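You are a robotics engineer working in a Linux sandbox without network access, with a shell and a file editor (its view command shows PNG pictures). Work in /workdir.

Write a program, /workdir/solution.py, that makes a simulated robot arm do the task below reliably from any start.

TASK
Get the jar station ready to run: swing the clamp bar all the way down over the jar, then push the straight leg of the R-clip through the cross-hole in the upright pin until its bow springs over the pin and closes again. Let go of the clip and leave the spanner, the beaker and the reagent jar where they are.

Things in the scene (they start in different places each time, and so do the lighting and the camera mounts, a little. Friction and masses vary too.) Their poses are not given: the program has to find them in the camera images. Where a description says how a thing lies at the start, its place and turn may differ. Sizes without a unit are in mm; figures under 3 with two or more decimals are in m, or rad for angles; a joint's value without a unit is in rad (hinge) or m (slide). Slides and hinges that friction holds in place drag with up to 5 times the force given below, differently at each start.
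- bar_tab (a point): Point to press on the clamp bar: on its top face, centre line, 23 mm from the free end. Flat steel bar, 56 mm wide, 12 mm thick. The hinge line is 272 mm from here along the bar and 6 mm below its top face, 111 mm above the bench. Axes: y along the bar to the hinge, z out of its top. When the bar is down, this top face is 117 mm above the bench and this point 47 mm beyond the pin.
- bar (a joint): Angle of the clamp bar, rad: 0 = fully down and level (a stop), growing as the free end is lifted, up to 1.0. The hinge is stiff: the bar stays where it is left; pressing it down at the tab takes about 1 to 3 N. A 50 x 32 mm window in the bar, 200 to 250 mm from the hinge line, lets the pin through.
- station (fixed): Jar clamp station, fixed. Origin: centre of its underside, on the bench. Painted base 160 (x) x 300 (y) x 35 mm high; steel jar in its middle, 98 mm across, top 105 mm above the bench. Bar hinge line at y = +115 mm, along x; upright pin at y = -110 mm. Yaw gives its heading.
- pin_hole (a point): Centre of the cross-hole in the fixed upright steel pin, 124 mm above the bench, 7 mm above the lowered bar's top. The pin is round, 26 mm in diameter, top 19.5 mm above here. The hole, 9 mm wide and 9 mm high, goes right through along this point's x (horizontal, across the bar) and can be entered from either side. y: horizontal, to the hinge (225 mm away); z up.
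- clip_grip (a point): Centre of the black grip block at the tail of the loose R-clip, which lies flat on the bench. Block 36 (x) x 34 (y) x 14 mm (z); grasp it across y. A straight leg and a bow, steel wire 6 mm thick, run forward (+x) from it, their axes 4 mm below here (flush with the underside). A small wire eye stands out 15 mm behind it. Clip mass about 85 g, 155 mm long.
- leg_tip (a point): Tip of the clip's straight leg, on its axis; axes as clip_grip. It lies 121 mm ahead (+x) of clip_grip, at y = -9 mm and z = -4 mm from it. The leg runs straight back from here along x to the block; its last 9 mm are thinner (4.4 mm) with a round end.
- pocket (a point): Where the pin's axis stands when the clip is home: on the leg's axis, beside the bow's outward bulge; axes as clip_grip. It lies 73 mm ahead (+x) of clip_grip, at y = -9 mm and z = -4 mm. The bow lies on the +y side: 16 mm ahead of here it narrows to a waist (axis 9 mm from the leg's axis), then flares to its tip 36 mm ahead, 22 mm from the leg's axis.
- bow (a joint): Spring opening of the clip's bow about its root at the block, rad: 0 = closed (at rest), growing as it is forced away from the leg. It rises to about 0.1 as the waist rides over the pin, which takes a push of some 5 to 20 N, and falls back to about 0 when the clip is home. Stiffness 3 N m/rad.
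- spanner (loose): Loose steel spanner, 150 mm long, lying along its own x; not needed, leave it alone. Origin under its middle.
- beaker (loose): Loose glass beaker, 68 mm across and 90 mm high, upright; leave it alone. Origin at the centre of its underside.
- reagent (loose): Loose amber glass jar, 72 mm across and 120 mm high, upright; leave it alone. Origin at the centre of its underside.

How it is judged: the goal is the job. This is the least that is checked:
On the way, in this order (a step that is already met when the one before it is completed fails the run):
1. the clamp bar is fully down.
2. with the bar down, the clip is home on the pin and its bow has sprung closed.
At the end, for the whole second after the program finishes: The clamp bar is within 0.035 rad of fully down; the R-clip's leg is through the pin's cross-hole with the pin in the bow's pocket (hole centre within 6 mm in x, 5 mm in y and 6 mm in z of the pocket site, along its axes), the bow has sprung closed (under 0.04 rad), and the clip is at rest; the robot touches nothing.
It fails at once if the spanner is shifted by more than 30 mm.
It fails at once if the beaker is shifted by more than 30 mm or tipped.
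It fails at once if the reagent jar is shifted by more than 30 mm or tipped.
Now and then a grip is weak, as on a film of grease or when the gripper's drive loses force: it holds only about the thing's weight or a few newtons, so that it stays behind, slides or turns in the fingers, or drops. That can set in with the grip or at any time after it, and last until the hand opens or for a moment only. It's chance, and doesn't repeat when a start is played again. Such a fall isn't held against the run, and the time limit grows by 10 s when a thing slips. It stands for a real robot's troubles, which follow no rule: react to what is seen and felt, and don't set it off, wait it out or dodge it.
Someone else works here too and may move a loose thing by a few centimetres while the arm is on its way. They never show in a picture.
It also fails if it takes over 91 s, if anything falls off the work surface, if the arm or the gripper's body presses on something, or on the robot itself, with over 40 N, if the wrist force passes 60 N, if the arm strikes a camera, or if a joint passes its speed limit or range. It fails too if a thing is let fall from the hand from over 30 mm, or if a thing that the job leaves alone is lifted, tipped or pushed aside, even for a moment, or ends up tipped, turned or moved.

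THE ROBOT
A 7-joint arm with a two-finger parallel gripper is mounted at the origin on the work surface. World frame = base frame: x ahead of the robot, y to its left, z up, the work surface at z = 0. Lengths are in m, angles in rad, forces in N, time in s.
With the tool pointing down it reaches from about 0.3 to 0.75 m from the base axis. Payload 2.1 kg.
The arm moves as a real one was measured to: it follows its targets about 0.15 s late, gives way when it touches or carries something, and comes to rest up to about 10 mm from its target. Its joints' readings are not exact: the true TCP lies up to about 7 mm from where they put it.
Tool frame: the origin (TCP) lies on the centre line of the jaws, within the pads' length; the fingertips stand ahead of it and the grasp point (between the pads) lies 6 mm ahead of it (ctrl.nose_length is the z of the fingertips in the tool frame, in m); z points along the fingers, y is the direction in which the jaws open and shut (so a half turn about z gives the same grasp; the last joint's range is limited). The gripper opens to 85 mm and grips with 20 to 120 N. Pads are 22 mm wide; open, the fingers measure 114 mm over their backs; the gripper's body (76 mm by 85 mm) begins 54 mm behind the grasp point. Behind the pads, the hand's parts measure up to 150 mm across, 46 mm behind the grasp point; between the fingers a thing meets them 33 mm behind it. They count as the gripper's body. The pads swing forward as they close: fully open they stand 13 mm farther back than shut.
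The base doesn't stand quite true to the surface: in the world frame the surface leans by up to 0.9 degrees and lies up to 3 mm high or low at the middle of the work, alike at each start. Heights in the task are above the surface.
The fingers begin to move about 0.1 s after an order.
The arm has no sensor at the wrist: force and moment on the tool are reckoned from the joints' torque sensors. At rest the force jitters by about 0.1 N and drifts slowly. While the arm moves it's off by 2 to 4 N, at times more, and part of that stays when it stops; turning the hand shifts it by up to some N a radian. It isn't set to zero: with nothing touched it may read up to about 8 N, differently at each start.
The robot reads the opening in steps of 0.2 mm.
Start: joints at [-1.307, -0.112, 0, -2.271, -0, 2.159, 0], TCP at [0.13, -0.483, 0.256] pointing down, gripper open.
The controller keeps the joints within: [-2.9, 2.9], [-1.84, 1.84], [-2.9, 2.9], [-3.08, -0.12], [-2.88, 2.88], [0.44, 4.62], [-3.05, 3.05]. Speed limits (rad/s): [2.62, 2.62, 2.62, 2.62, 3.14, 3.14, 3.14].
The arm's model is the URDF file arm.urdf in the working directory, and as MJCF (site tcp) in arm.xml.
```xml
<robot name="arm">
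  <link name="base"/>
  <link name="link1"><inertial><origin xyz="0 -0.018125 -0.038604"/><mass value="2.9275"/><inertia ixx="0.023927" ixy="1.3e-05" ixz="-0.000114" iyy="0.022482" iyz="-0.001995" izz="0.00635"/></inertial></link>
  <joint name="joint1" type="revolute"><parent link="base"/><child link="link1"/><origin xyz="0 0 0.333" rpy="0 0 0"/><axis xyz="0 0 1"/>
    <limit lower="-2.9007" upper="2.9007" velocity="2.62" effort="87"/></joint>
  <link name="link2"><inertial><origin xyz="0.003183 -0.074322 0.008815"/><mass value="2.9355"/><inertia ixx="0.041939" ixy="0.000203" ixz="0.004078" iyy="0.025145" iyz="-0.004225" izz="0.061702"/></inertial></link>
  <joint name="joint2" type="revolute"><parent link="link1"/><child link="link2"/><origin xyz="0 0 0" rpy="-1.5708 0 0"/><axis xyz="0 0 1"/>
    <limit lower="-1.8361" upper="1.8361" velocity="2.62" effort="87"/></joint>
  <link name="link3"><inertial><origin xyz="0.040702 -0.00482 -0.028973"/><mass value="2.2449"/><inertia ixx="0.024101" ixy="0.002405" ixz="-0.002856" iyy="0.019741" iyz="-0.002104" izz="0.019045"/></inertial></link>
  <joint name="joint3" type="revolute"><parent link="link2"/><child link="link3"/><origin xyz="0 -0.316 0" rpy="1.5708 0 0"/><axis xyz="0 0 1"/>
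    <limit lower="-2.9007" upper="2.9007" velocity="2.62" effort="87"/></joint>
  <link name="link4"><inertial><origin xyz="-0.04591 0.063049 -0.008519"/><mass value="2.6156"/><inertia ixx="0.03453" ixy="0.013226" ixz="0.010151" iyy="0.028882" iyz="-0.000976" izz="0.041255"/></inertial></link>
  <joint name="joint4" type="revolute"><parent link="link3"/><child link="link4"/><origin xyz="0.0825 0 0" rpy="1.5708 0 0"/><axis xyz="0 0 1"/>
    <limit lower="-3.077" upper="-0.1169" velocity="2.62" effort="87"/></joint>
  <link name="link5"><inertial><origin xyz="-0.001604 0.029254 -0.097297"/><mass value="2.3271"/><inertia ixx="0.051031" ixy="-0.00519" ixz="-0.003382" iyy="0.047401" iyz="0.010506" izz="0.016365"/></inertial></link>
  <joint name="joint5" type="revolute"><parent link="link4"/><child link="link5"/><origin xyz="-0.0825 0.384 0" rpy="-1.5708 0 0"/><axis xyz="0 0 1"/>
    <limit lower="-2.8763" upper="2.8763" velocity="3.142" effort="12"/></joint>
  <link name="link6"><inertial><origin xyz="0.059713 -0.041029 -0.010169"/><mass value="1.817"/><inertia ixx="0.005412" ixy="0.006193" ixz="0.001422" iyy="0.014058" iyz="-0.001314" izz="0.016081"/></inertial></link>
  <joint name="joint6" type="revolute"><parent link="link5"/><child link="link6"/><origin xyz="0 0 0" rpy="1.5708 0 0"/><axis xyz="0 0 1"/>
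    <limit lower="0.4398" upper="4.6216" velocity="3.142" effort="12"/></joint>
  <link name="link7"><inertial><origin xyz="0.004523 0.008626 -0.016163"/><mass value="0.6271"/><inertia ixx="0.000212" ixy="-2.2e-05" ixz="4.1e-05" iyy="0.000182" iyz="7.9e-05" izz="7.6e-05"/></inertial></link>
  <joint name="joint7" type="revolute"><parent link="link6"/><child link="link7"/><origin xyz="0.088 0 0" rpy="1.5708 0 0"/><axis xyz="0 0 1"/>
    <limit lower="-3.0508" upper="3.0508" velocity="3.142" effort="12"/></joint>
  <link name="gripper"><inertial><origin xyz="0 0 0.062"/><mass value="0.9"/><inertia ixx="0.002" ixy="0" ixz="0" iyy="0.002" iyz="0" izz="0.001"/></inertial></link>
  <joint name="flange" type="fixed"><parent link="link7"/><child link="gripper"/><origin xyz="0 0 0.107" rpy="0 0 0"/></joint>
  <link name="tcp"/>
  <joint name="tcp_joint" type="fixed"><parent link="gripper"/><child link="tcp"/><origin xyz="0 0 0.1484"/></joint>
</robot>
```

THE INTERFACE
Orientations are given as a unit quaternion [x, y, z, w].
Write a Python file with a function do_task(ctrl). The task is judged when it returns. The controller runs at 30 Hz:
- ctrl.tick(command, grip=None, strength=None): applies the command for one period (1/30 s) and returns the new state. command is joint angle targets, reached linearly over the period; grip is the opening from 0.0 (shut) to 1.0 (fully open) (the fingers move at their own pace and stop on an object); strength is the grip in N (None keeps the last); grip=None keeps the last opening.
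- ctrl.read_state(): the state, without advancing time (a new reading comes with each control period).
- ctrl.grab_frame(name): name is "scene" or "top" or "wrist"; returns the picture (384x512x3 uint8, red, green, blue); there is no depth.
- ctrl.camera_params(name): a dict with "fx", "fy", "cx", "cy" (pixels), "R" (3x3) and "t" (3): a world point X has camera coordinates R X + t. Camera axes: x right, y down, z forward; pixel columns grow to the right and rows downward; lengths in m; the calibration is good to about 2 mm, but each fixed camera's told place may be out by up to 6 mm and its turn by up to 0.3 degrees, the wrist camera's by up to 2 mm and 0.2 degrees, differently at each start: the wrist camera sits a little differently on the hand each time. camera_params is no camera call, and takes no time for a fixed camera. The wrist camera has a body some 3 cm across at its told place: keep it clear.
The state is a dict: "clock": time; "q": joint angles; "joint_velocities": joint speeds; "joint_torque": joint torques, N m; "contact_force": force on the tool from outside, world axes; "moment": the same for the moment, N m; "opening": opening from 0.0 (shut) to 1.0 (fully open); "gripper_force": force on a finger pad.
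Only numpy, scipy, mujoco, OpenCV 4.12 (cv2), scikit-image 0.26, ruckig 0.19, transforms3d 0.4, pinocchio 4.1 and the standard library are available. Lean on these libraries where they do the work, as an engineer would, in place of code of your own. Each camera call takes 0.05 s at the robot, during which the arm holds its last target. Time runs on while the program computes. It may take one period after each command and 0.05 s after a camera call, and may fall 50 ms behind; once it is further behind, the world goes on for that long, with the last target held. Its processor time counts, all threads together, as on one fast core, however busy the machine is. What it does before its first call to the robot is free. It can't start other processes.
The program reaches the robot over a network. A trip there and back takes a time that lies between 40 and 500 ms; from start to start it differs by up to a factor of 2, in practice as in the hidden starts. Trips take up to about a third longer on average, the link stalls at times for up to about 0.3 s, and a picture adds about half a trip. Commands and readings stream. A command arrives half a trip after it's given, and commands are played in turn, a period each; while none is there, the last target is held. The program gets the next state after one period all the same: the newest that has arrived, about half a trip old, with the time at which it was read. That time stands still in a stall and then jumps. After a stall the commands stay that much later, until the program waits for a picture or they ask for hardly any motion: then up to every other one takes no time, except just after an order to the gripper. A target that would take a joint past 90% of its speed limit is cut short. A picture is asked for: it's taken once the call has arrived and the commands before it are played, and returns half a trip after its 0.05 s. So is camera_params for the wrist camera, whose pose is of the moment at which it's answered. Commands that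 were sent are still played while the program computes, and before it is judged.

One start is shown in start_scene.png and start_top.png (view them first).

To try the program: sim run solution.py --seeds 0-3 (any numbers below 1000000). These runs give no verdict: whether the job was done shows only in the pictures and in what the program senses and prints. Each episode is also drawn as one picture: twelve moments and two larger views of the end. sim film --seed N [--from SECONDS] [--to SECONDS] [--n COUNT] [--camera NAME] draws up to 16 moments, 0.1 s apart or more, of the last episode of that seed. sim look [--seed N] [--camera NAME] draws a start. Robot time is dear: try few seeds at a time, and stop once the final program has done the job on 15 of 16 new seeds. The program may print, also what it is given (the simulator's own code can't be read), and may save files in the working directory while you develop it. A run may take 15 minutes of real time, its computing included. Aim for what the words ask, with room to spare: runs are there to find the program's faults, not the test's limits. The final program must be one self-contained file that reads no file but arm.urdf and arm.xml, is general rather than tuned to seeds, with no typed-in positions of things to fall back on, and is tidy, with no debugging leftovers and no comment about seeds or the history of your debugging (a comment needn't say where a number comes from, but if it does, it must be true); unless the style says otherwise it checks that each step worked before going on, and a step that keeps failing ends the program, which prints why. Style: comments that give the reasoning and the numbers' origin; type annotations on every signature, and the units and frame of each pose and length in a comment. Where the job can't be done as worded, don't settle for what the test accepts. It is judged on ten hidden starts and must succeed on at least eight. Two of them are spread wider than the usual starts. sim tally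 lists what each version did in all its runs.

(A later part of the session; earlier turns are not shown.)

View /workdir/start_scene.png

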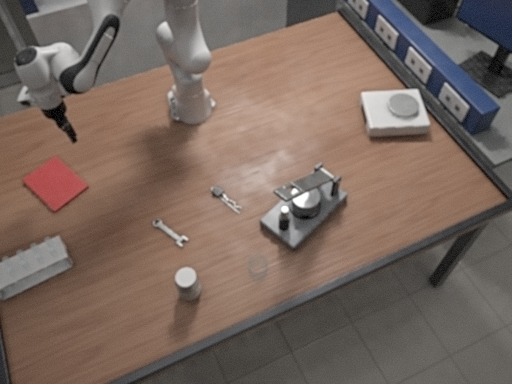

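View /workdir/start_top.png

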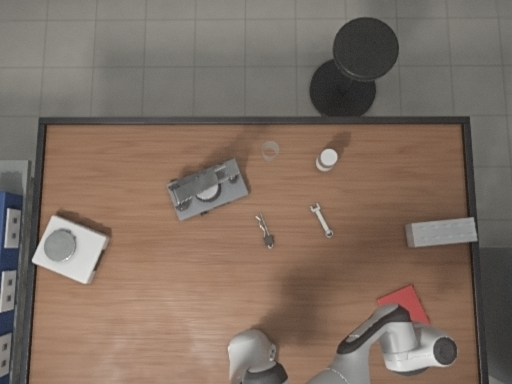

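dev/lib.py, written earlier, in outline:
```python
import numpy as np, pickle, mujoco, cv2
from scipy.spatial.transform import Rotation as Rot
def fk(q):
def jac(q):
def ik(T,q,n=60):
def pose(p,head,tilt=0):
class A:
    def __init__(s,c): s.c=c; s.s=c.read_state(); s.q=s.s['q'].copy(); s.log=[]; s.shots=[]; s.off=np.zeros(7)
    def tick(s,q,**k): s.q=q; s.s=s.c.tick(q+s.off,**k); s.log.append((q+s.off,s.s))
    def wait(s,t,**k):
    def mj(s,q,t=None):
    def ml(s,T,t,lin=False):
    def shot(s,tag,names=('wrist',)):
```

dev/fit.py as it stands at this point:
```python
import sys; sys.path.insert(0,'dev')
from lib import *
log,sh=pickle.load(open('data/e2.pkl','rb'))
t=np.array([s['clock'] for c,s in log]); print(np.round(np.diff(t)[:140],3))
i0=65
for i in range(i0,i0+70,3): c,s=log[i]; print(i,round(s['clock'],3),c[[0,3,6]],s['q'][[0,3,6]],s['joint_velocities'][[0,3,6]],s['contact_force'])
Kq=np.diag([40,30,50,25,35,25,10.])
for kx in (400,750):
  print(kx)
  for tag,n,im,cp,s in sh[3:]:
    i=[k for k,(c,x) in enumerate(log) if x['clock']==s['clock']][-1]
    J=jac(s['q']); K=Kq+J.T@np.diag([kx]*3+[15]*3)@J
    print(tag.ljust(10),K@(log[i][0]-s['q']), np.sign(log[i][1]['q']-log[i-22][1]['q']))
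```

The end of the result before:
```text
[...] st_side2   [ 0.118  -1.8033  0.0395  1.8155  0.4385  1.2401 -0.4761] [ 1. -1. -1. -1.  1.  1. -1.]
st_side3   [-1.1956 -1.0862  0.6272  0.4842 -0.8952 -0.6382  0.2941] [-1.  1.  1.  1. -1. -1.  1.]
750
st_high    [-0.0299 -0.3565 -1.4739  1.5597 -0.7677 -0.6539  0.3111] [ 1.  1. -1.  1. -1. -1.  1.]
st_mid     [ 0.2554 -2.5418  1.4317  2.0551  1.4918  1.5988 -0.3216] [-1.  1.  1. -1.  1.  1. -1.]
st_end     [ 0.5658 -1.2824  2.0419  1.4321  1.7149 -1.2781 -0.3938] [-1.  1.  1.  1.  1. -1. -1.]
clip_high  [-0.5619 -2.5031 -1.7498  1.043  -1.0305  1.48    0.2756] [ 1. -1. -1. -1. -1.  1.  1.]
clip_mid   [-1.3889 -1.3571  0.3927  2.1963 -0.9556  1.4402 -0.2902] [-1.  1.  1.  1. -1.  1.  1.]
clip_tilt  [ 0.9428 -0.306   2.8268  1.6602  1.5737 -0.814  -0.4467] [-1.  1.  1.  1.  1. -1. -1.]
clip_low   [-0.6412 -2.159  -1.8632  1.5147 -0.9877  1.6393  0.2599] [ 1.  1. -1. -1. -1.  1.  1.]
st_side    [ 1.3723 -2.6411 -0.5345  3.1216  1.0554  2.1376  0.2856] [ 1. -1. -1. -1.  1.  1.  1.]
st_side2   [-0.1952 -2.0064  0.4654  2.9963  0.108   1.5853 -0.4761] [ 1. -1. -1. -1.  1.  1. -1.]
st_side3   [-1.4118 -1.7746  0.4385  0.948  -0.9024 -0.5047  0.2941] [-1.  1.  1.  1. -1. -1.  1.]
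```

```bash
cd /workdir; cat > dev/g.py <<'E'
import sys; sys.path.insert(0,'dev')
from lib import *
log,sh=pickle.load(open('data/e2.pkl','rb'))
S={t:(im,cp,s) for t,n,im,cp,s in sh if n=='wrist'}
def proj(c,P): P=P@c['R'].T+c['t']; return np.stack([c['fx']*P[...,0]/P[...,2]+c['cx'],c['fy']*P[...,1]/P[...,2]+c['cy']],-1)
T=[]
for t in ['st_end','clip_high','clip_mid','clip_tilt','clip_low','st_side3']:
    im,c,s=S[t]
    Y,X=np.meshgrid(np.arange(-.30,-.10,.0002),np.arange(.54,.60,.0002))
    uv=proj(c,np.stack([X,Y,0*X+.003],-1)).astype('f')
    o=cv2.remap(im,uv[...,0],uv[...,1],cv2.INTER_CUBIC)[...,::-1].copy()
    o[::50,::2]=255;o[::2,::50]=255;T.append(o)
cv2.imwrite('m.png',np.vstack([np.hstack(T[i:i+2]) for i in (0,2,4)]))
E
python dev/g.py
cat > dev/fit.py <<'E'
import sys; sys.path.insert(0,'dev')
from lib import *
from scipy.optimize import least_squares
from scipy.signal import savgol_filter
log,sh=pickle.load(open(sys.argv[1],'rb'))
t=np.array([s['clock'] for c,s in log]); C=np.array([c for c,s in log]); Q=np.array([s['q'] for c,s in log]); V=np.array([s['joint_velocities'] for c,s in log])
Acc=np.stack([np.gradient(V[:,j],t+np.arange(len(t))*1e-6) for j in range(7)],1)
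Js=np.array([jac(q) for q in Q]); ID=[]
m.opt.gravity[:]=0; m.opt.disableflags|=mujoco.mjtDisableBit.mjDSBL_CONSTRAINT
for q,v,a in zip(Q,V,Acc): d.qpos[:]=q;d.qvel[:]=v;d.qacc[:]=a;mujoco.mj_inverse(m,d);ID.append(d.qfrc_inverse.copy())
ID=np.array(ID); n=np.arange(len(t))
def res(p):
    kx,kr,dx,dr,lag=p[:5]; Kq=np.array([40,30,50,25,35,25,10.]); Dq=p[5:12]; f=p[12:19]; b=p[19:26]
    E=np.stack([np.interp(n-lag,n,C[:,j]) for j in range(7)],1)-Q
    w=np.einsum('nij,nj->ni',Js,E)*np.r_[[kx]*3,[kr]*3]-np.einsum('nij,nj->ni',Js,V)*np.r_[[dx]*3,[dr]*3]
    r=Kq*E-Dq*V+np.einsum('nij,ni->nj',Js,w)-f*np.sign(V)-b-ID
    return (r*(np.abs(V)>.015)*(np.abs(V).max(1,keepdims=True)<.9)).ravel()
r=least_squares(res,np.r_[400,15,37,2,4,4,6,5,5,3,2,1,[1]*7,[0]*7],loss='soft_l1',f_scale=.2); p=r.x
print(p[:5],p[5:12],p[12:19],p[19:],sep='\n'); R=res(p).reshape(-1,7); print([np.median(np.abs(x[x!=0])).round(2) for x in R.T])
E
python dev/fit.py data/e2.pkl
```

View /workdir/m.png

```text
[377.5689  -1.5281  20.472   -0.11     4.2877]
[5.4568 6.3991 6.4773 4.6588 4.6454 3.1325 1.0799]
[0.9694 0.8808 0.9184 0.5606 0.9227 0.8052 0.2355]
[ 0.1904 -0.7421  0.3429  0.7281  0.1166  0.1846 -0.0692]
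[np.float64(0.71), np.float64(0.67), np.float64(0.57), np.float64(0.35), np.float64(0.14), np.float64(0.13), np.float64(0.1)]
```

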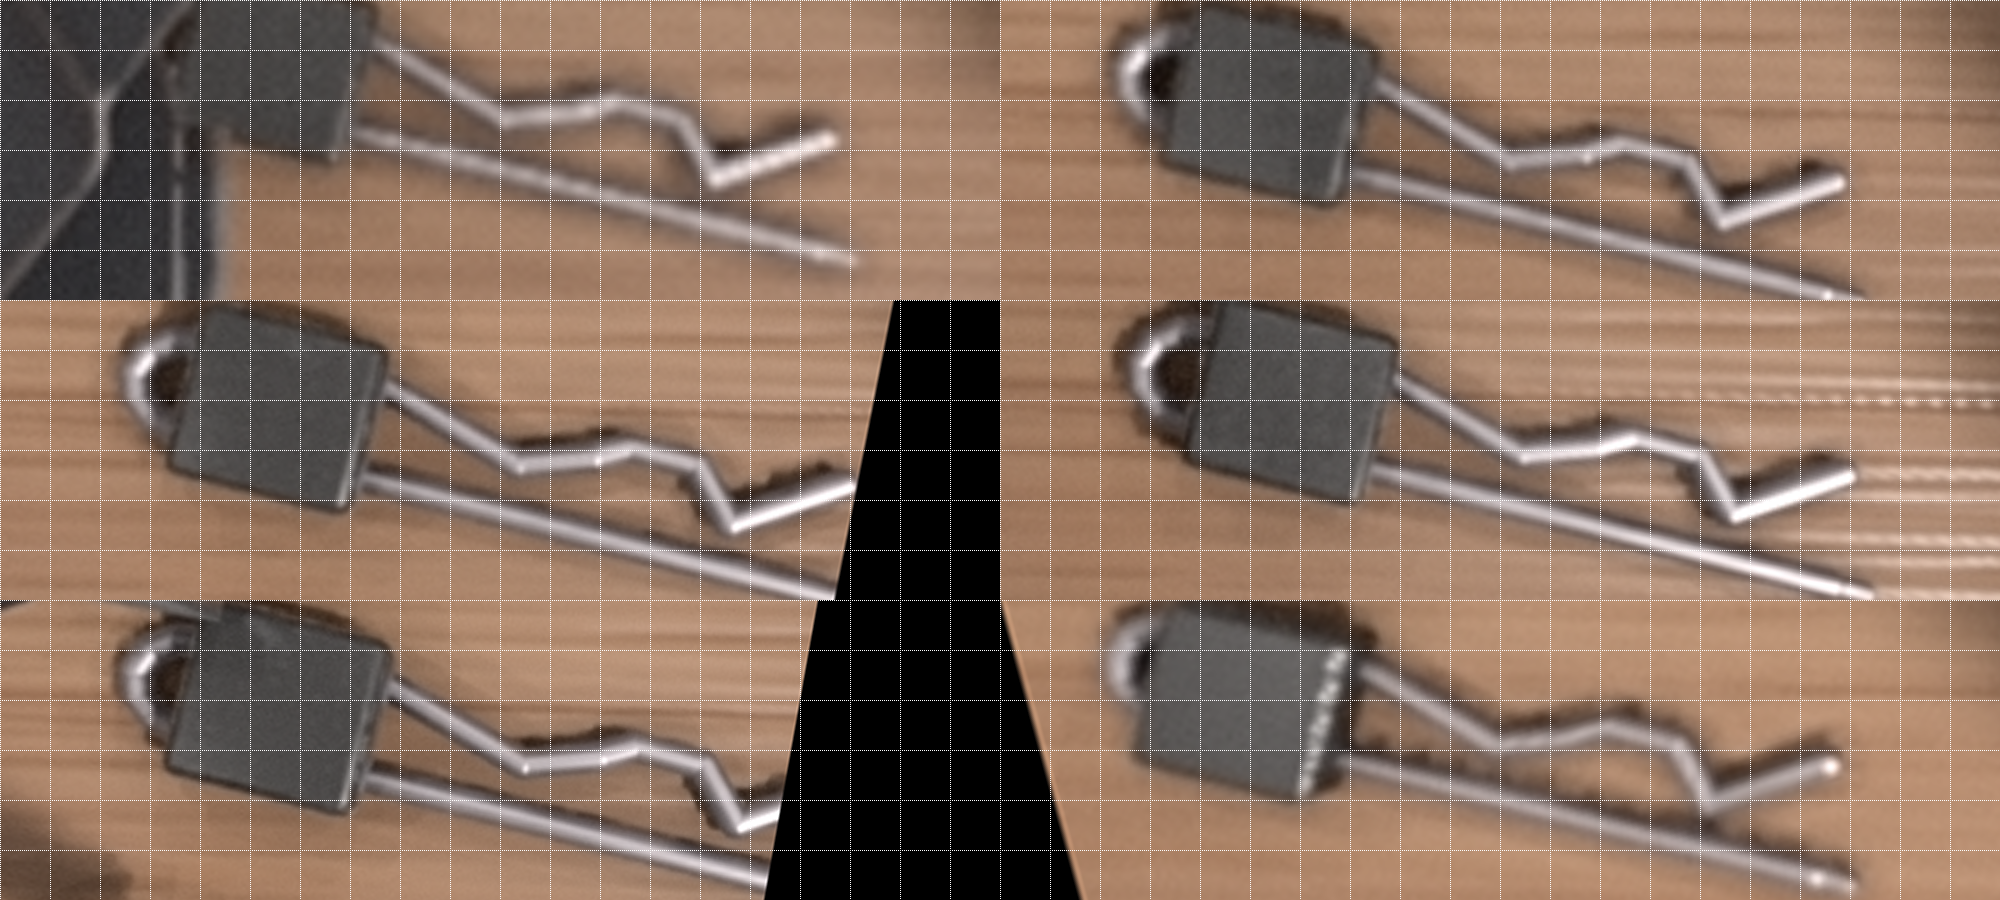

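```bash
cd /workdir; cat > dev/p1_vision.py <<'E'
from __future__ import annotations

from dataclasses import dataclass
from typing import Any, Callable, Sequence

import cv2
import mujoco
import numpy as np
from scipy.spatial.transform import Rotation

Array = np.ndarray
MM = 1e-3
cv2.setNumThreads(1)  # all threads' time is charged to the program, so more of them gain nothing


class Failure(Exception):
    """A step could not be done; the message says why."""


# ------------------------------------------------------------------ poses (4 x 4 matrices, in m)

def pose(xyz: Sequence[float] = (0, 0, 0), rotvec: Sequence[float] = (0, 0, 0)) -> Array:
    """Pose from a shift (m) and a rotation vector (rad), both in the parent frame."""
    out = np.eye(4)
    out[:3, :3] = cv2.Rodrigues(np.array(rotvec, float))[0]
    out[:3, 3] = xyz
    return out


def apply(frame: Array, points: Array) -> Array:
    """Points (..., 3; m) given in `frame`, in that frame's parent."""
    return points @ frame[:3, :3].T + frame[:3, 3]


def turn_of(frame: Array) -> Array:
    """Rotation vector (rad, parent frame) of a pose or rotation matrix."""
    return Rotation.from_matrix(frame[:3, :3]).as_rotvec()


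def heading_of(frame: Array) -> float:
    """Direction of a pose's x axis about the parent's z axis (rad)."""
    return float(np.arctan2(frame[1, 0], frame[0, 0]))


def unit(vectors: Array) -> Array:
    return vectors / np.maximum(np.linalg.norm(vectors, axis=-1, keepdims=True), 1e-12)


# ------------------------------------------------------------------ the parts' shapes

# Station frame (m): origin under the middle of the base, y to the hinge, z up. From the task.
HINGE = np.array([0, 115, 111]) * MM
HOLE = np.array([0, -110, 124]) * MM
PIN_RADIUS = 13 * MM
PIN_TOP = 143.5 * MM
BAR_TOP = 117 * MM
BAR_LENGTH = 295 * MM  # hinge line to free end: 272 mm to the tab and 23 mm beyond

# Clip frame (m): origin at clip_grip, x along the leg, bow on +y. From the task, except the bow's
# first five corners, which were measured in rectified wrist pictures.
LEG_TIP = np.array([121, -9, -4]) * MM
POCKET = np.array([73, -9, -4]) * MM
BLOCK = np.array([18, 17, 7]) * MM  # half sizes
WIRE_RADIUS = 3 * MM
LEG = np.array([[18, -9, -4], [112, -9, -4]]) * MM
BOW = np.array([[18, 9, -4], [46, 0.5, -4], [61, 6, -4], [66.5, 9.5, -4], [79.5, 9.5, -4],
                [89, 0, -4], [109, 13, -4]]) * MM

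# Solid stand-in for the station (station frame, m), used to tell which edges a camera can see.
# The pin's collar and the hinge's cheeks are not in the task; their sizes are read off pictures.
STATION_XML = """
<mujoco><worldbody>
  <geom type="box" pos="0 0 .0175" size=".08 .15 .0175"/>
  <geom type="cylinder" pos="0 0 .07" size=".049 .035"/>
  <geom type="cylinder" pos="0 -.11 .068" size=".019 .033"/>
  <geom type="cylinder" pos="0 -.11 .122" size=".013 .0215"/>
  <geom type="box" pos=".04 .115 .082" size=".008 .016 .047"/>
  <geom type="box" pos="-.04 .115 .082" size=".008 .016 .047"/>
  <body pos="0 .115 .111"><joint axis="-1 0 0"/>
    <geom type="box" pos="0 -.1 0" size=".028 .1 .006"/>
    <geom type="box" pos=".022 -.225 0" size=".006 .025 .006"/>
    <geom type="box" pos="-.022 -.225 0" size=".006 .025 .006"/>
    <geom type="box" pos="0 -.2725 0" size=".028 .0225 .006"/>
  </body>
</worldbody></mujoco>"""
STATION_MODEL = mujoco.MjModel.from_xml_string(STATION_XML)
STATION_DATA = mujoco.MjData(STATION_MODEL)


def along(corners: Sequence[Sequence[float]], step: float, margin: float = 2.5 * MM) -> Array:
    """Samples (n, 2, 3) of a polyline: each is a point and a second one 1 mm further along (m).

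    `margin` (m) is left out at each corner, where the parts are rounded.
    """
    out = []
    for a, b in zip(np.array(corners[:-1]), np.array(corners[1:])):
        length = np.linalg.norm(b - a)
        count = max(1, round((length - 2 * margin) / step))
        s = margin + (np.arange(count) + 0.5) * (length - 2 * margin) / count
        out.append(a + (s[:, None, None] + np.array([[0], [MM]])) * (b - a) / length)
    return np.concatenate(out)


def rectangle(half_x: float, y0: float, y1: float, z: float, step: float) -> Array:
    """Samples of a level rectangle that is centred in x (m)."""
    return along([(-half_x, y0, z), (half_x, y0, z), (half_x, y1, z), (-half_x, y1, z),
                  (-half_x, y0, z)], step)


def circle(y: float, z: float, radius: float, count: int) -> Array:
    """Samples of a level circle about (0, y, z) (m)."""
    a = np.linspace(0, 2 * np.pi, count, endpoint=False)[:, None] + [0, MM / radius]
    return np.stack([radius * np.cos(a), y + radius * np.sin(a), z + 0 * a], -1)


# Edges of the fixed parts (station frame) and of the bar (frame on the hinge line), in m.
FIXED_EDGES = np.concatenate([
    rectangle(79.3 * MM, -149.3 * MM, 149.3 * MM, 34.3 * MM, 8 * MM),
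    circle(0, 104.5 * MM, 48.5 * MM, 36),
    circle(HOLE[1], PIN_TOP - 0.4 * MM, PIN_RADIUS - 0.4 * MM, 32)])
BAR_EDGES = np.concatenate([
    along(np.array([(-27.8, -25, 5.8), (-27.8, -294.8, 5.8), (27.8, -294.8, 5.8),
                    (27.8, -25, 5.8)]) * MM, 5 * MM),
    rectangle(16.2 * MM, -250.2 * MM, -199.8 * MM, 5.8 * MM, 4 * MM)])


def bar_frame(angle: float) -> Array:
    """Pose of the bar's hinge frame in the station frame, with the bar lifted by `angle` (rad)."""
    return pose(HINGE, (-angle, 0, 0))


def station_edges(angle: float) -> Array:
    """Edge samples of the whole station (station frame, m)."""
    return np.concatenate([FIXED_EDGES, apply(bar_frame(angle), BAR_EDGES)])


def unhidden(points: Array, eye: Array, angle: float) -> Array:
    """Which points the station doesn't hide from `eye` (both in the station frame, m)."""
    STATION_DATA.qpos[0] = angle
    mujoco.mj_kinematics(STATION_MODEL, STATION_DATA)
    mujoco.mj_comPos(STATION_MODEL, STATION_DATA)
    rays = points - eye
    hit, reach = np.zeros(len(rays), np.int32), np.zeros(len(rays))
    mujoco.mj_multiRay(STATION_MODEL, STATION_DATA, eye, unit(rays).ravel(), None, 1, -1, hit,
                       reach, None, len(rays), 10.0)
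    return (hit < 0) | (reach > np.linalg.norm(rays, axis=1) - 3 * MM)


# ------------------------------------------------------------------ pictures

class View:
    """One picture with its camera; `camera` is the camera's pose in the world (m)."""

    def __init__(self, picture: Array, params: dict[str, Any], camera: Array) -> None:
        self.rgb = picture.astype(np.float32)
        self.camera = camera
        self.from_world = np.linalg.inv(camera)
        self.focal = np.array([params["fx"], params["fy"]])
        self.centre = np.array([params["cx"], params["cy"]])
        self.usable = np.zeros(picture.shape[:2], np.float32)  # 0 on the border and the hand
        self.usable[3:-3, 3:-3] = 1
        self.brightness = self.rgb.mean(axis=2)
        # The bench is orange and every part is grey or black, whatever the light and shade.
        self.orange = (self.rgb[..., 0] - self.rgb[..., 2]) / (3 * self.brightness + 30)
        # Edges are sought in log brightness, so that shade doesn't weaken them, and in colour.
        self.contrast = cv2.GaussianBlur(
            np.dstack([np.log(self.brightness + 25), 4 * self.orange]), (0, 0), 0.6)

    def project(self, points: Array) -> Array:
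        """Pixels (..., 2) of world points (..., 3; m)."""
        local = apply(self.from_world, points)
        return local[..., :2] / np.maximum(local[..., 2:], 0.01) * self.focal + self.centre

    def look_up(self, layer: Array, pixels: Array) -> Array:
        """Values of one of this view's layers at pixels (n, m, 2)."""
        return cv2.remap(layer, pixels.astype(np.float32), None, cv2.INTER_LINEAR,
                         borderMode=cv2.BORDER_REPLICATE)

    def sees(self, points: Array) -> Array:
        """Which world points (n, 3; m) fall on the usable part of the picture."""
        return self.look_up(self.usable, self.project(points)[None])[0] > 0.99

    def across(self, samples: Array, offsets: Array, layer: Array) -> tuple[Array, Array, Array]:
        """Pixels and picture normals of line samples (world, m), and `layer` at `offsets` px."""
        ends = self.project(samples)
        normal = unit(ends[:, 1] - ends[:, 0])[:, ::-1] * [1, -1]
        grid = ends[:, :1] + offsets[..., None] * normal[:, None]
        return ends[:, 0], normal, self.look_up(layer, grid)

    def edge_strength(self, samples: Array, offsets: Array) -> tuple[Array, Array, Array]:
        """As `across`, with the change of contrast per pixel in place of a layer."""
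        pixel, normal, ahead = self.across(samples, offsets + 0.5, self.contrast)
        behind = self.across(samples, offsets - 0.5, self.contrast)[2]
        return pixel, normal, np.linalg.norm(ahead - behind, axis=2)

    def flatten(self, xs: Array, ys: Array, z: float) -> tuple[Array, Array, Array]:
        """Greyness (0 wood .. 1 grey), brightness and usability on a level world grid (m)."""
        x, y = np.meshgrid(xs, ys, indexing="ij")
        pixels = self.project(np.stack([x, y, np.full_like(x, z)], -1))
        orange, usable = self.look_up(self.orange, pixels), self.look_up(self.usable, pixels) > 0.99
        wood = max(np.percentile(orange[usable], 65), 0.08) if usable.any() else 1.0
        return np.clip(1 - orange / wood, 0, 1), self.look_up(self.brightness, pixels), usable


@dataclass
class Match:
    """Where model samples were found in one view."""
    view: View
    index: Array  # which of the model's samples
    pixel: Array  # (n, 2) px
    normal: Array  # (n, 2) direction in which the pixel was measured
    weight: Array  # 0 (nothing there) .. 1 (clear)

    def misses(self, points: Array) -> Array:
        """Distances (px) from the model's points (world, m) to what was found."""
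        return ((self.view.project(points[self.index]) - self.pixel) * self.normal).sum(axis=1)


def peaks(response: Array, offsets: Array) -> tuple[Array, Array]:
    """Place (px) and height of each row's best peak; those near the expected place count more."""
    inner = response[:, 1:-1]
    is_peak = (inner >= response[:, :-2]) & (inner > response[:, 2:])
    best = np.argmax(inner * is_peak * np.exp(-(offsets[1:-1] / offsets[-1]) ** 2), axis=1)
    rows = np.arange(len(response))
    left, mid, right = (response[rows, best + k] for k in range(3))
    shift = np.clip(0.5 * (right - left) / np.maximum(2 * mid - left - right, 1e-6), -0.5, 0.5)
    return offsets[best + 1] + shift * (offsets[1] - offsets[0]), mid * is_peak[rows, best]


def match_edges(view: View, samples: Array, index: Array, radius: float) -> Match:
    """Finds the edge within `radius` px of each chosen sample (world, m)."""
    offsets = np.arange(-radius, radius + 0.1, 0.5)
    pixel, normal, strength = view.edge_strength(samples[index], offsets)
    place, height = peaks(strength, offsets)
    # Noise and wood grain stay under about 0.03 a pixel.
    return Match(view, index, pixel + place[:, None] * normal, normal,
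                 np.clip((height - 0.02) / 0.06, 0, 1))


def fit(points_at: Callable[[Array], Array], match: Callable[[Array, float], list[Match]],
        spread: Array, radii: Sequence[float]) -> tuple[Array, float]:
    """Fits a model's parameters, which start at 0 with standard deviations `spread`.

    Matching and robust Gauss-Newton steps alternate while the search radius (px) shrinks.
    Returns the parameters and the share of samples that were found within a pixel or so.
    """
    x, share = np.zeros(len(spread)), 0.0
    for radius in radii:
        matches = match(x, radius)
        if not matches:
            return x, 0.0
        weight = np.concatenate([m.weight for m in matches])

        def misses(values: Array) -> Array:
            points = points_at(values)
            return np.concatenate([m.misses(points) for m in matches])

        miss = misses(x)
        slope = np.stack([(misses(x + 0.01 * s) - miss) / 0.01 for s in np.diag(spread)], 1)
        step = np.zeros(len(x))
        for _ in range(6):
            # Cauchy weights; neighbouring samples share their errors, so each counts as 1.5 px.
            w = weight / (1 + ((miss + slope @ step) / (radius / 4)) ** 2) / 1.5 ** 2
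            step = np.linalg.solve(slope.T @ (w[:, None] * slope) + np.eye(len(x)),
                                   -slope.T @ (w * miss) - x / spread)
        x = x + step * spread
        share = float(np.mean((np.abs(miss + slope @ step) < 1.2) & (weight > 0.2)))
    return x, share


# ------------------------------------------------------------------ finding the station

@dataclass
class Station:
    frame: Array  # station frame in the world (m)
    angle: float  # bar angle (rad)
    share: float = 0.0  # share of its visible edges that the pictures confirm


def visible_edges(view: View, frame: Array, angle: float) -> tuple[Array, Array]:
    """The station's edge samples (world, m) and the indices of those that the view shows."""
    local = station_edges(angle)
    world = apply(frame, local)
    eye = apply(np.linalg.inv(frame), view.camera[:3, 3])
    return world, np.flatnonzero(view.sees(world[:, 0]) & unhidden(local[:, 0], eye, angle))


def fit_station(views: Sequence[View], guess: Station, spread: Sequence[float],
                radii: Sequence[float]) -> Station:
    """Refines a station; `spread` is the doubt in its shift (m), turn and bar angle (rad)."""
    def moved(x: Array) -> Station:
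        return Station(guess.frame @ pose(x[:3], x[3:6]), guess.angle + x[6])

    def points_at(x: Array) -> Array:
        station = moved(x)
        return apply(station.frame, station_edges(station.angle)[:, 0])

    def match(x: Array, radius: float) -> list[Match]:
        station = moved(x)
        seen = [(v, *visible_edges(v, station.frame, station.angle)) for v in views]
        return [match_edges(v, world, index, radius) for v, world, index in seen if len(index)]

    x, share = fit(points_at, match, np.array(spread), radii)
    station = moved(x)
    station.share = share
    return station


def scan_bar(views: Sequence[View], frame: Array) -> float:
    """Bar angle (rad) at which the bar's outline lies on the most edges."""
    angles = np.arange(0, 1.05, 0.0125)
    samples = np.concatenate([apply(frame @ bar_frame(a), BAR_EDGES) for a in angles])
    score = np.zeros(len(angles))
    for view in views:
        strength = view.edge_strength(samples, np.array([-0.7, 0, 0.7]))[2].max(axis=1)
        score += (np.minimum(strength, 0.15) * view.sees(samples[:, 0])).reshape(
            len(angles), -1).mean(axis=1)
    return float(angles[np.argmax(score)])


def bench_grid(step: float) -> tuple[Array, Array]:
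    """World x and y (m) of a grid over the bench ahead of the robot, a little beyond its reach."""
    return np.arange(0.2, 0.88, step), np.arange(-0.6, 0.68, step)


def find_station(top: View, scene: View) -> Station:
    """Finds the station with the fixed cameras, to about 1 cm."""
    step = 5 * MM
    xs, ys = bench_grid(step)
    # Only where both cameras see grey at the height of the base's top can the base be.
    grey = np.minimum(top.flatten(xs, ys, 35 * MM)[0], scene.flatten(xs, ys, 35 * MM)[0])
    u, v = np.meshgrid(*[np.arange(-42, 43) * step] * 2, indexing="ij")
    best = (-np.inf, 0.0, 0.0, 0.0)
    for yaw in np.radians(np.arange(-90, 90, 4)):
        outside = np.maximum(np.abs(u * np.cos(yaw) + v * np.sin(yaw)) - 80 * MM,
                             np.abs(v * np.cos(yaw) - u * np.sin(yaw)) - 150 * MM)
        base, rim = outside < 0, (outside >= 0) & (outside < 30 * MM)
        score = cv2.filter2D(grey, -1, (base / base.sum() - rim / rim.sum()).astype(np.float32))
        i, j = np.unravel_index(np.argmax(score), score.shape)
        best = max(best, (score[i, j], xs[i], ys[j], yaw))
    found = []
    for yaw in (best[3], best[3] + np.pi):  # the base alone doesn't tell which end has the hinge
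        station = Station(pose((best[1], best[2], 0), (0, 0, yaw)), 0.0)
        for radii in ((5, 4, 3), (3, 2.5, 2)):
            station.angle = scan_bar((top, scene), station.frame)
            station = fit_station((top, scene), station,
                                  (0.01, 0.01, 0.003, 0.003, 0.003, 0.05, 0.05), radii)
        found.append(station)
    return max(found, key=lambda s: s.share)


# ------------------------------------------------------------------ finding the clip

WIRES = np.concatenate([along(LEG, 3 * MM), along(BOW, 2.5 * MM, 1.5 * MM)])
BLOCK_EDGES = rectangle(BLOCK[0] - 0.5 * MM, 0.5 * MM - BLOCK[1], BLOCK[1] - 0.5 * MM,
                        BLOCK[2] - 0.5 * MM, 3 * MM)


def search_clip(view: View, xs: Array, ys: Array, station: Array) -> tuple[Array, float]:
    """Best pose (world, m) for a clip lying on the bench within the grid, and its score (0..1).

    Dark grey spots of the block's size are tried at every heading for two grey wires.
    """
    step = xs[1] - xs[0]
    grey, brightness, usable = view.flatten(xs, ys, 2 * BLOCK[2])
    if not usable.any():
        return np.eye(4), 0.0
    dark = grey * usable * np.clip(2.5 * (1.1 - brightness / np.median(brightness[usable])), 0, 1)
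    inner, outer = (2 * round(size / step) + 1 for size in (13 * MM, 35 * MM))
    spot = cv2.blur(dark, (inner, inner)) - cv2.blur(dark, (outer, outer))
    on_station = np.abs(apply(np.linalg.inv(station), np.stack(
        np.meshgrid(xs, ys, [0.0], indexing="ij"), -1)[:, :, 0]))
    spot[(on_station[..., 0] < 90 * MM) & (on_station[..., 1] < 160 * MM)] = 0
    rows, cols = np.nonzero((spot == cv2.dilate(spot, np.ones((outer, outer)))) & (spot > 0.1))
    wood = max(np.percentile(view.orange[view.usable > 0], 75), 0.08)
    wire = WIRES[::2, 0]
    beside = np.concatenate([wire[wire[:, 1] < -8 * MM] - [0, 9 * MM, 0],
                             wire[wire[:, 1] > -8 * MM] + [0, 9 * MM, 0]])
    shifts = np.stack(np.meshgrid(*[[-3 * MM, 0, 3 * MM]] * 2, [0.0]), -1).reshape(-1, 3)
    turns = [pose(rotvec=(0, 0, a)) for a in np.radians(np.arange(0, 360, 2))]
    turned = np.array([apply(t, np.concatenate([wire, beside])) for t in turns])
    best = (np.eye(4), 0.0)
    for k in np.argsort(-spot[rows, cols])[:6]:
        origins = np.array([xs[rows[k]], ys[cols[k]], BLOCK[2]]) + shifts
        pixels = view.project(origins[:, None, None] + turned).reshape(-1, turned.shape[1], 2)
        value = np.clip(1 - view.look_up(view.orange, pixels) / wood, 0, 1)
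        value *= view.look_up(view.usable, pixels)
        lines = value[:, :len(wire)].mean(axis=1) - value[:, len(wire):].mean(axis=1)
        shift, turn = divmod(int(np.argmax(lines)), len(turns))
        score = float(np.sqrt(max(lines.max(), 0) * spot[rows[k], cols[k]]))
        if score > best[1]:
            best = (pose(origins[shift]) @ turns[turn], score)
    return best
E
cat > dev/t1.py <<'E'
import sys,time,pickle,glob; sys.path.insert(0,'dev')
from p1_vision import *
np.set_printoptions(precision=4,suppress=True,linewidth=160)
def mk(im,c):
    C=np.eye(4);C[:3,:3]=c['R'];C[:3,3]=c['t']; return View(im,c,np.linalg.inv(C))
def draw(v,Ps,z=3,box=None):
    im=cv2.resize(v.rgb.astype('u1')[...,::-1],None,fx=z,fy=z,interpolation=cv2.INTER_CUBIC)
    for P in Ps:
        for u in v.project(P): cv2.circle(im,tuple(np.round((u+.5)*z-.5).astype(int).tolist()),1,(0,255,0),-1)
    return im
if __name__=='__main__':
  T=[]
  for s in range(16):
    o=pickle.load(open(f'data/s{s}.pkl','rb')); t0=time.time(); top,sc=mk(*o['top']),mk(*o['scene'])
    st=find_station(top,sc); t1=time.time(); cl,score=search_clip(top,*bench_grid(.003),st.frame)
    c2,s2=search_clip(sc,*bench_grid(.003),st.frame)
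    print(s,st.frame[:3,3],round(heading_of(st.frame),2),round(st.angle,2),round(st.share,2),cl[:2,3],round(heading_of(cl),2),round(score,2),c2[:2,3],round(heading_of(c2),2),round(s2,2),round(t1-t0,2),round(time.time()-t1,2))
    w,i=visible_edges(top,st.frame,st.angle)
    T.append(draw(top,[w[i[::3],0],apply(cl,WIRES[::4,0])],2)[260:520,240:740])
  cv2.imwrite('m.png',np.vstack([np.hstack(T[i:i+4]) for i in range(0,16,4)]))
E
python dev/t1.py
```

View /workdir/m.png

```text
0 [0.6326 0.2853 0.0148] 0.18 0.76 0.84 [ 0.641 -0.099] 1.08 0.4 [ 0.626 -0.093] 1.08 0.35 0.75 0.49
1 [ 0.6305  0.1642 -0.0157] 0.23 0.57 0.9 [ 0.482 -0.363] 2.83 0.41 [ 0.491 -0.375] 2.79 0.51 0.64 0.24
2 [0.6303 0.2181 0.0104] 0.08 0.7 0.91 [ 0.443 -0.249] 1.05 0.28 [ 0.425 -0.081] 0.1 0.33 0.61 0.27
3 [ 0.585   0.0881 -0.0052] 0.03 0.5 0.95 [ 0.569 -0.267] 1.33 0.3 [ 0.569 -0.258] 1.36 0.35 0.61 0.28
4 [0.5865 0.3123 0.003 ] -0.09 0.69 0.89 [ 0.419 -0.156] 0.28 0.34 [ 0.434 -0.156] 0.38 0.22 0.62 0.25
5 [ 0.5774  0.1897 -0.0011] 0.07 0.49 0.94 [ 0.647 -0.042] 3.0 0.38 [ 0.647 -0.045] 3.04 0.44 0.68 0.31
6 [ 0.5665  0.2618 -0.0043] 0.01 0.85 0.87 [ 0.452 -0.102] -0.52 0.3 [ 0.455 -0.237] -0.94 0.45 0.72 0.32
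7 [0.5603 0.2883 0.0026] -0.3 0.58 0.8 [ 0.569 -0.336] -2.86 0.37 [ 0.566 -0.33 ] -2.93 0.31 0.67 0.28
8 [ 0.5841  0.1502 -0.0149] -0.06 0.82 0.93 [ 0.446 -0.072] -0.63 0.45 [ 0.455 -0.072] -0.63 0.38 0.68 0.27
9 [0.6179 0.2202 0.0068] 0.19 0.73 0.87 [ 0.575 -0.192] -2.86 0.44 [ 0.563 -0.186] -2.83 0.46 0.86 0.32
10 [ 0.5658  0.131  -0.0063] 0.03 0.64 0.85 [ 0.497 -0.18 ] 0.98 0.37 [ 0.413 -0.285] -0.03 0.35 0.71 0.38
11 [ 0.5244  0.3257 -0.006 ] -0.09 0.53 0.88 [0.617 0.033] -1.75 0.38 [0.617 0.03 ] -1.75 0.39 0.84 0.42
12 [ 0.6868  0.1335 -0.0161] -0.04 0.61 0.87 [ 0.464 -0.267] 1.4 0.34 [ 0.47  -0.276] 1.43 0.38 0.77 0.32
13 [0.6608 0.1323 0.0033] -0.11 0.5 0.91 [ 0.659 -0.12 ] -1.47 0.33 [ 0.653 -0.123] -1.5 0.45 0.8 0.34
14 [ 0.5601  0.281  -0.0073] 0.51 0.73 0.85 [ 0.674 -0.213] -3.11 0.3 [ 0.677 -0.213] 3.11 0.28 0.75 0.34
15 [ 0.5786  0.2822 -0.0093] -0.52 0.7 0.86 [ 0.53  -0.198] 1.75 0.31 [ 0.53  -0.204] 1.71 0.44 0.76 0.34
```

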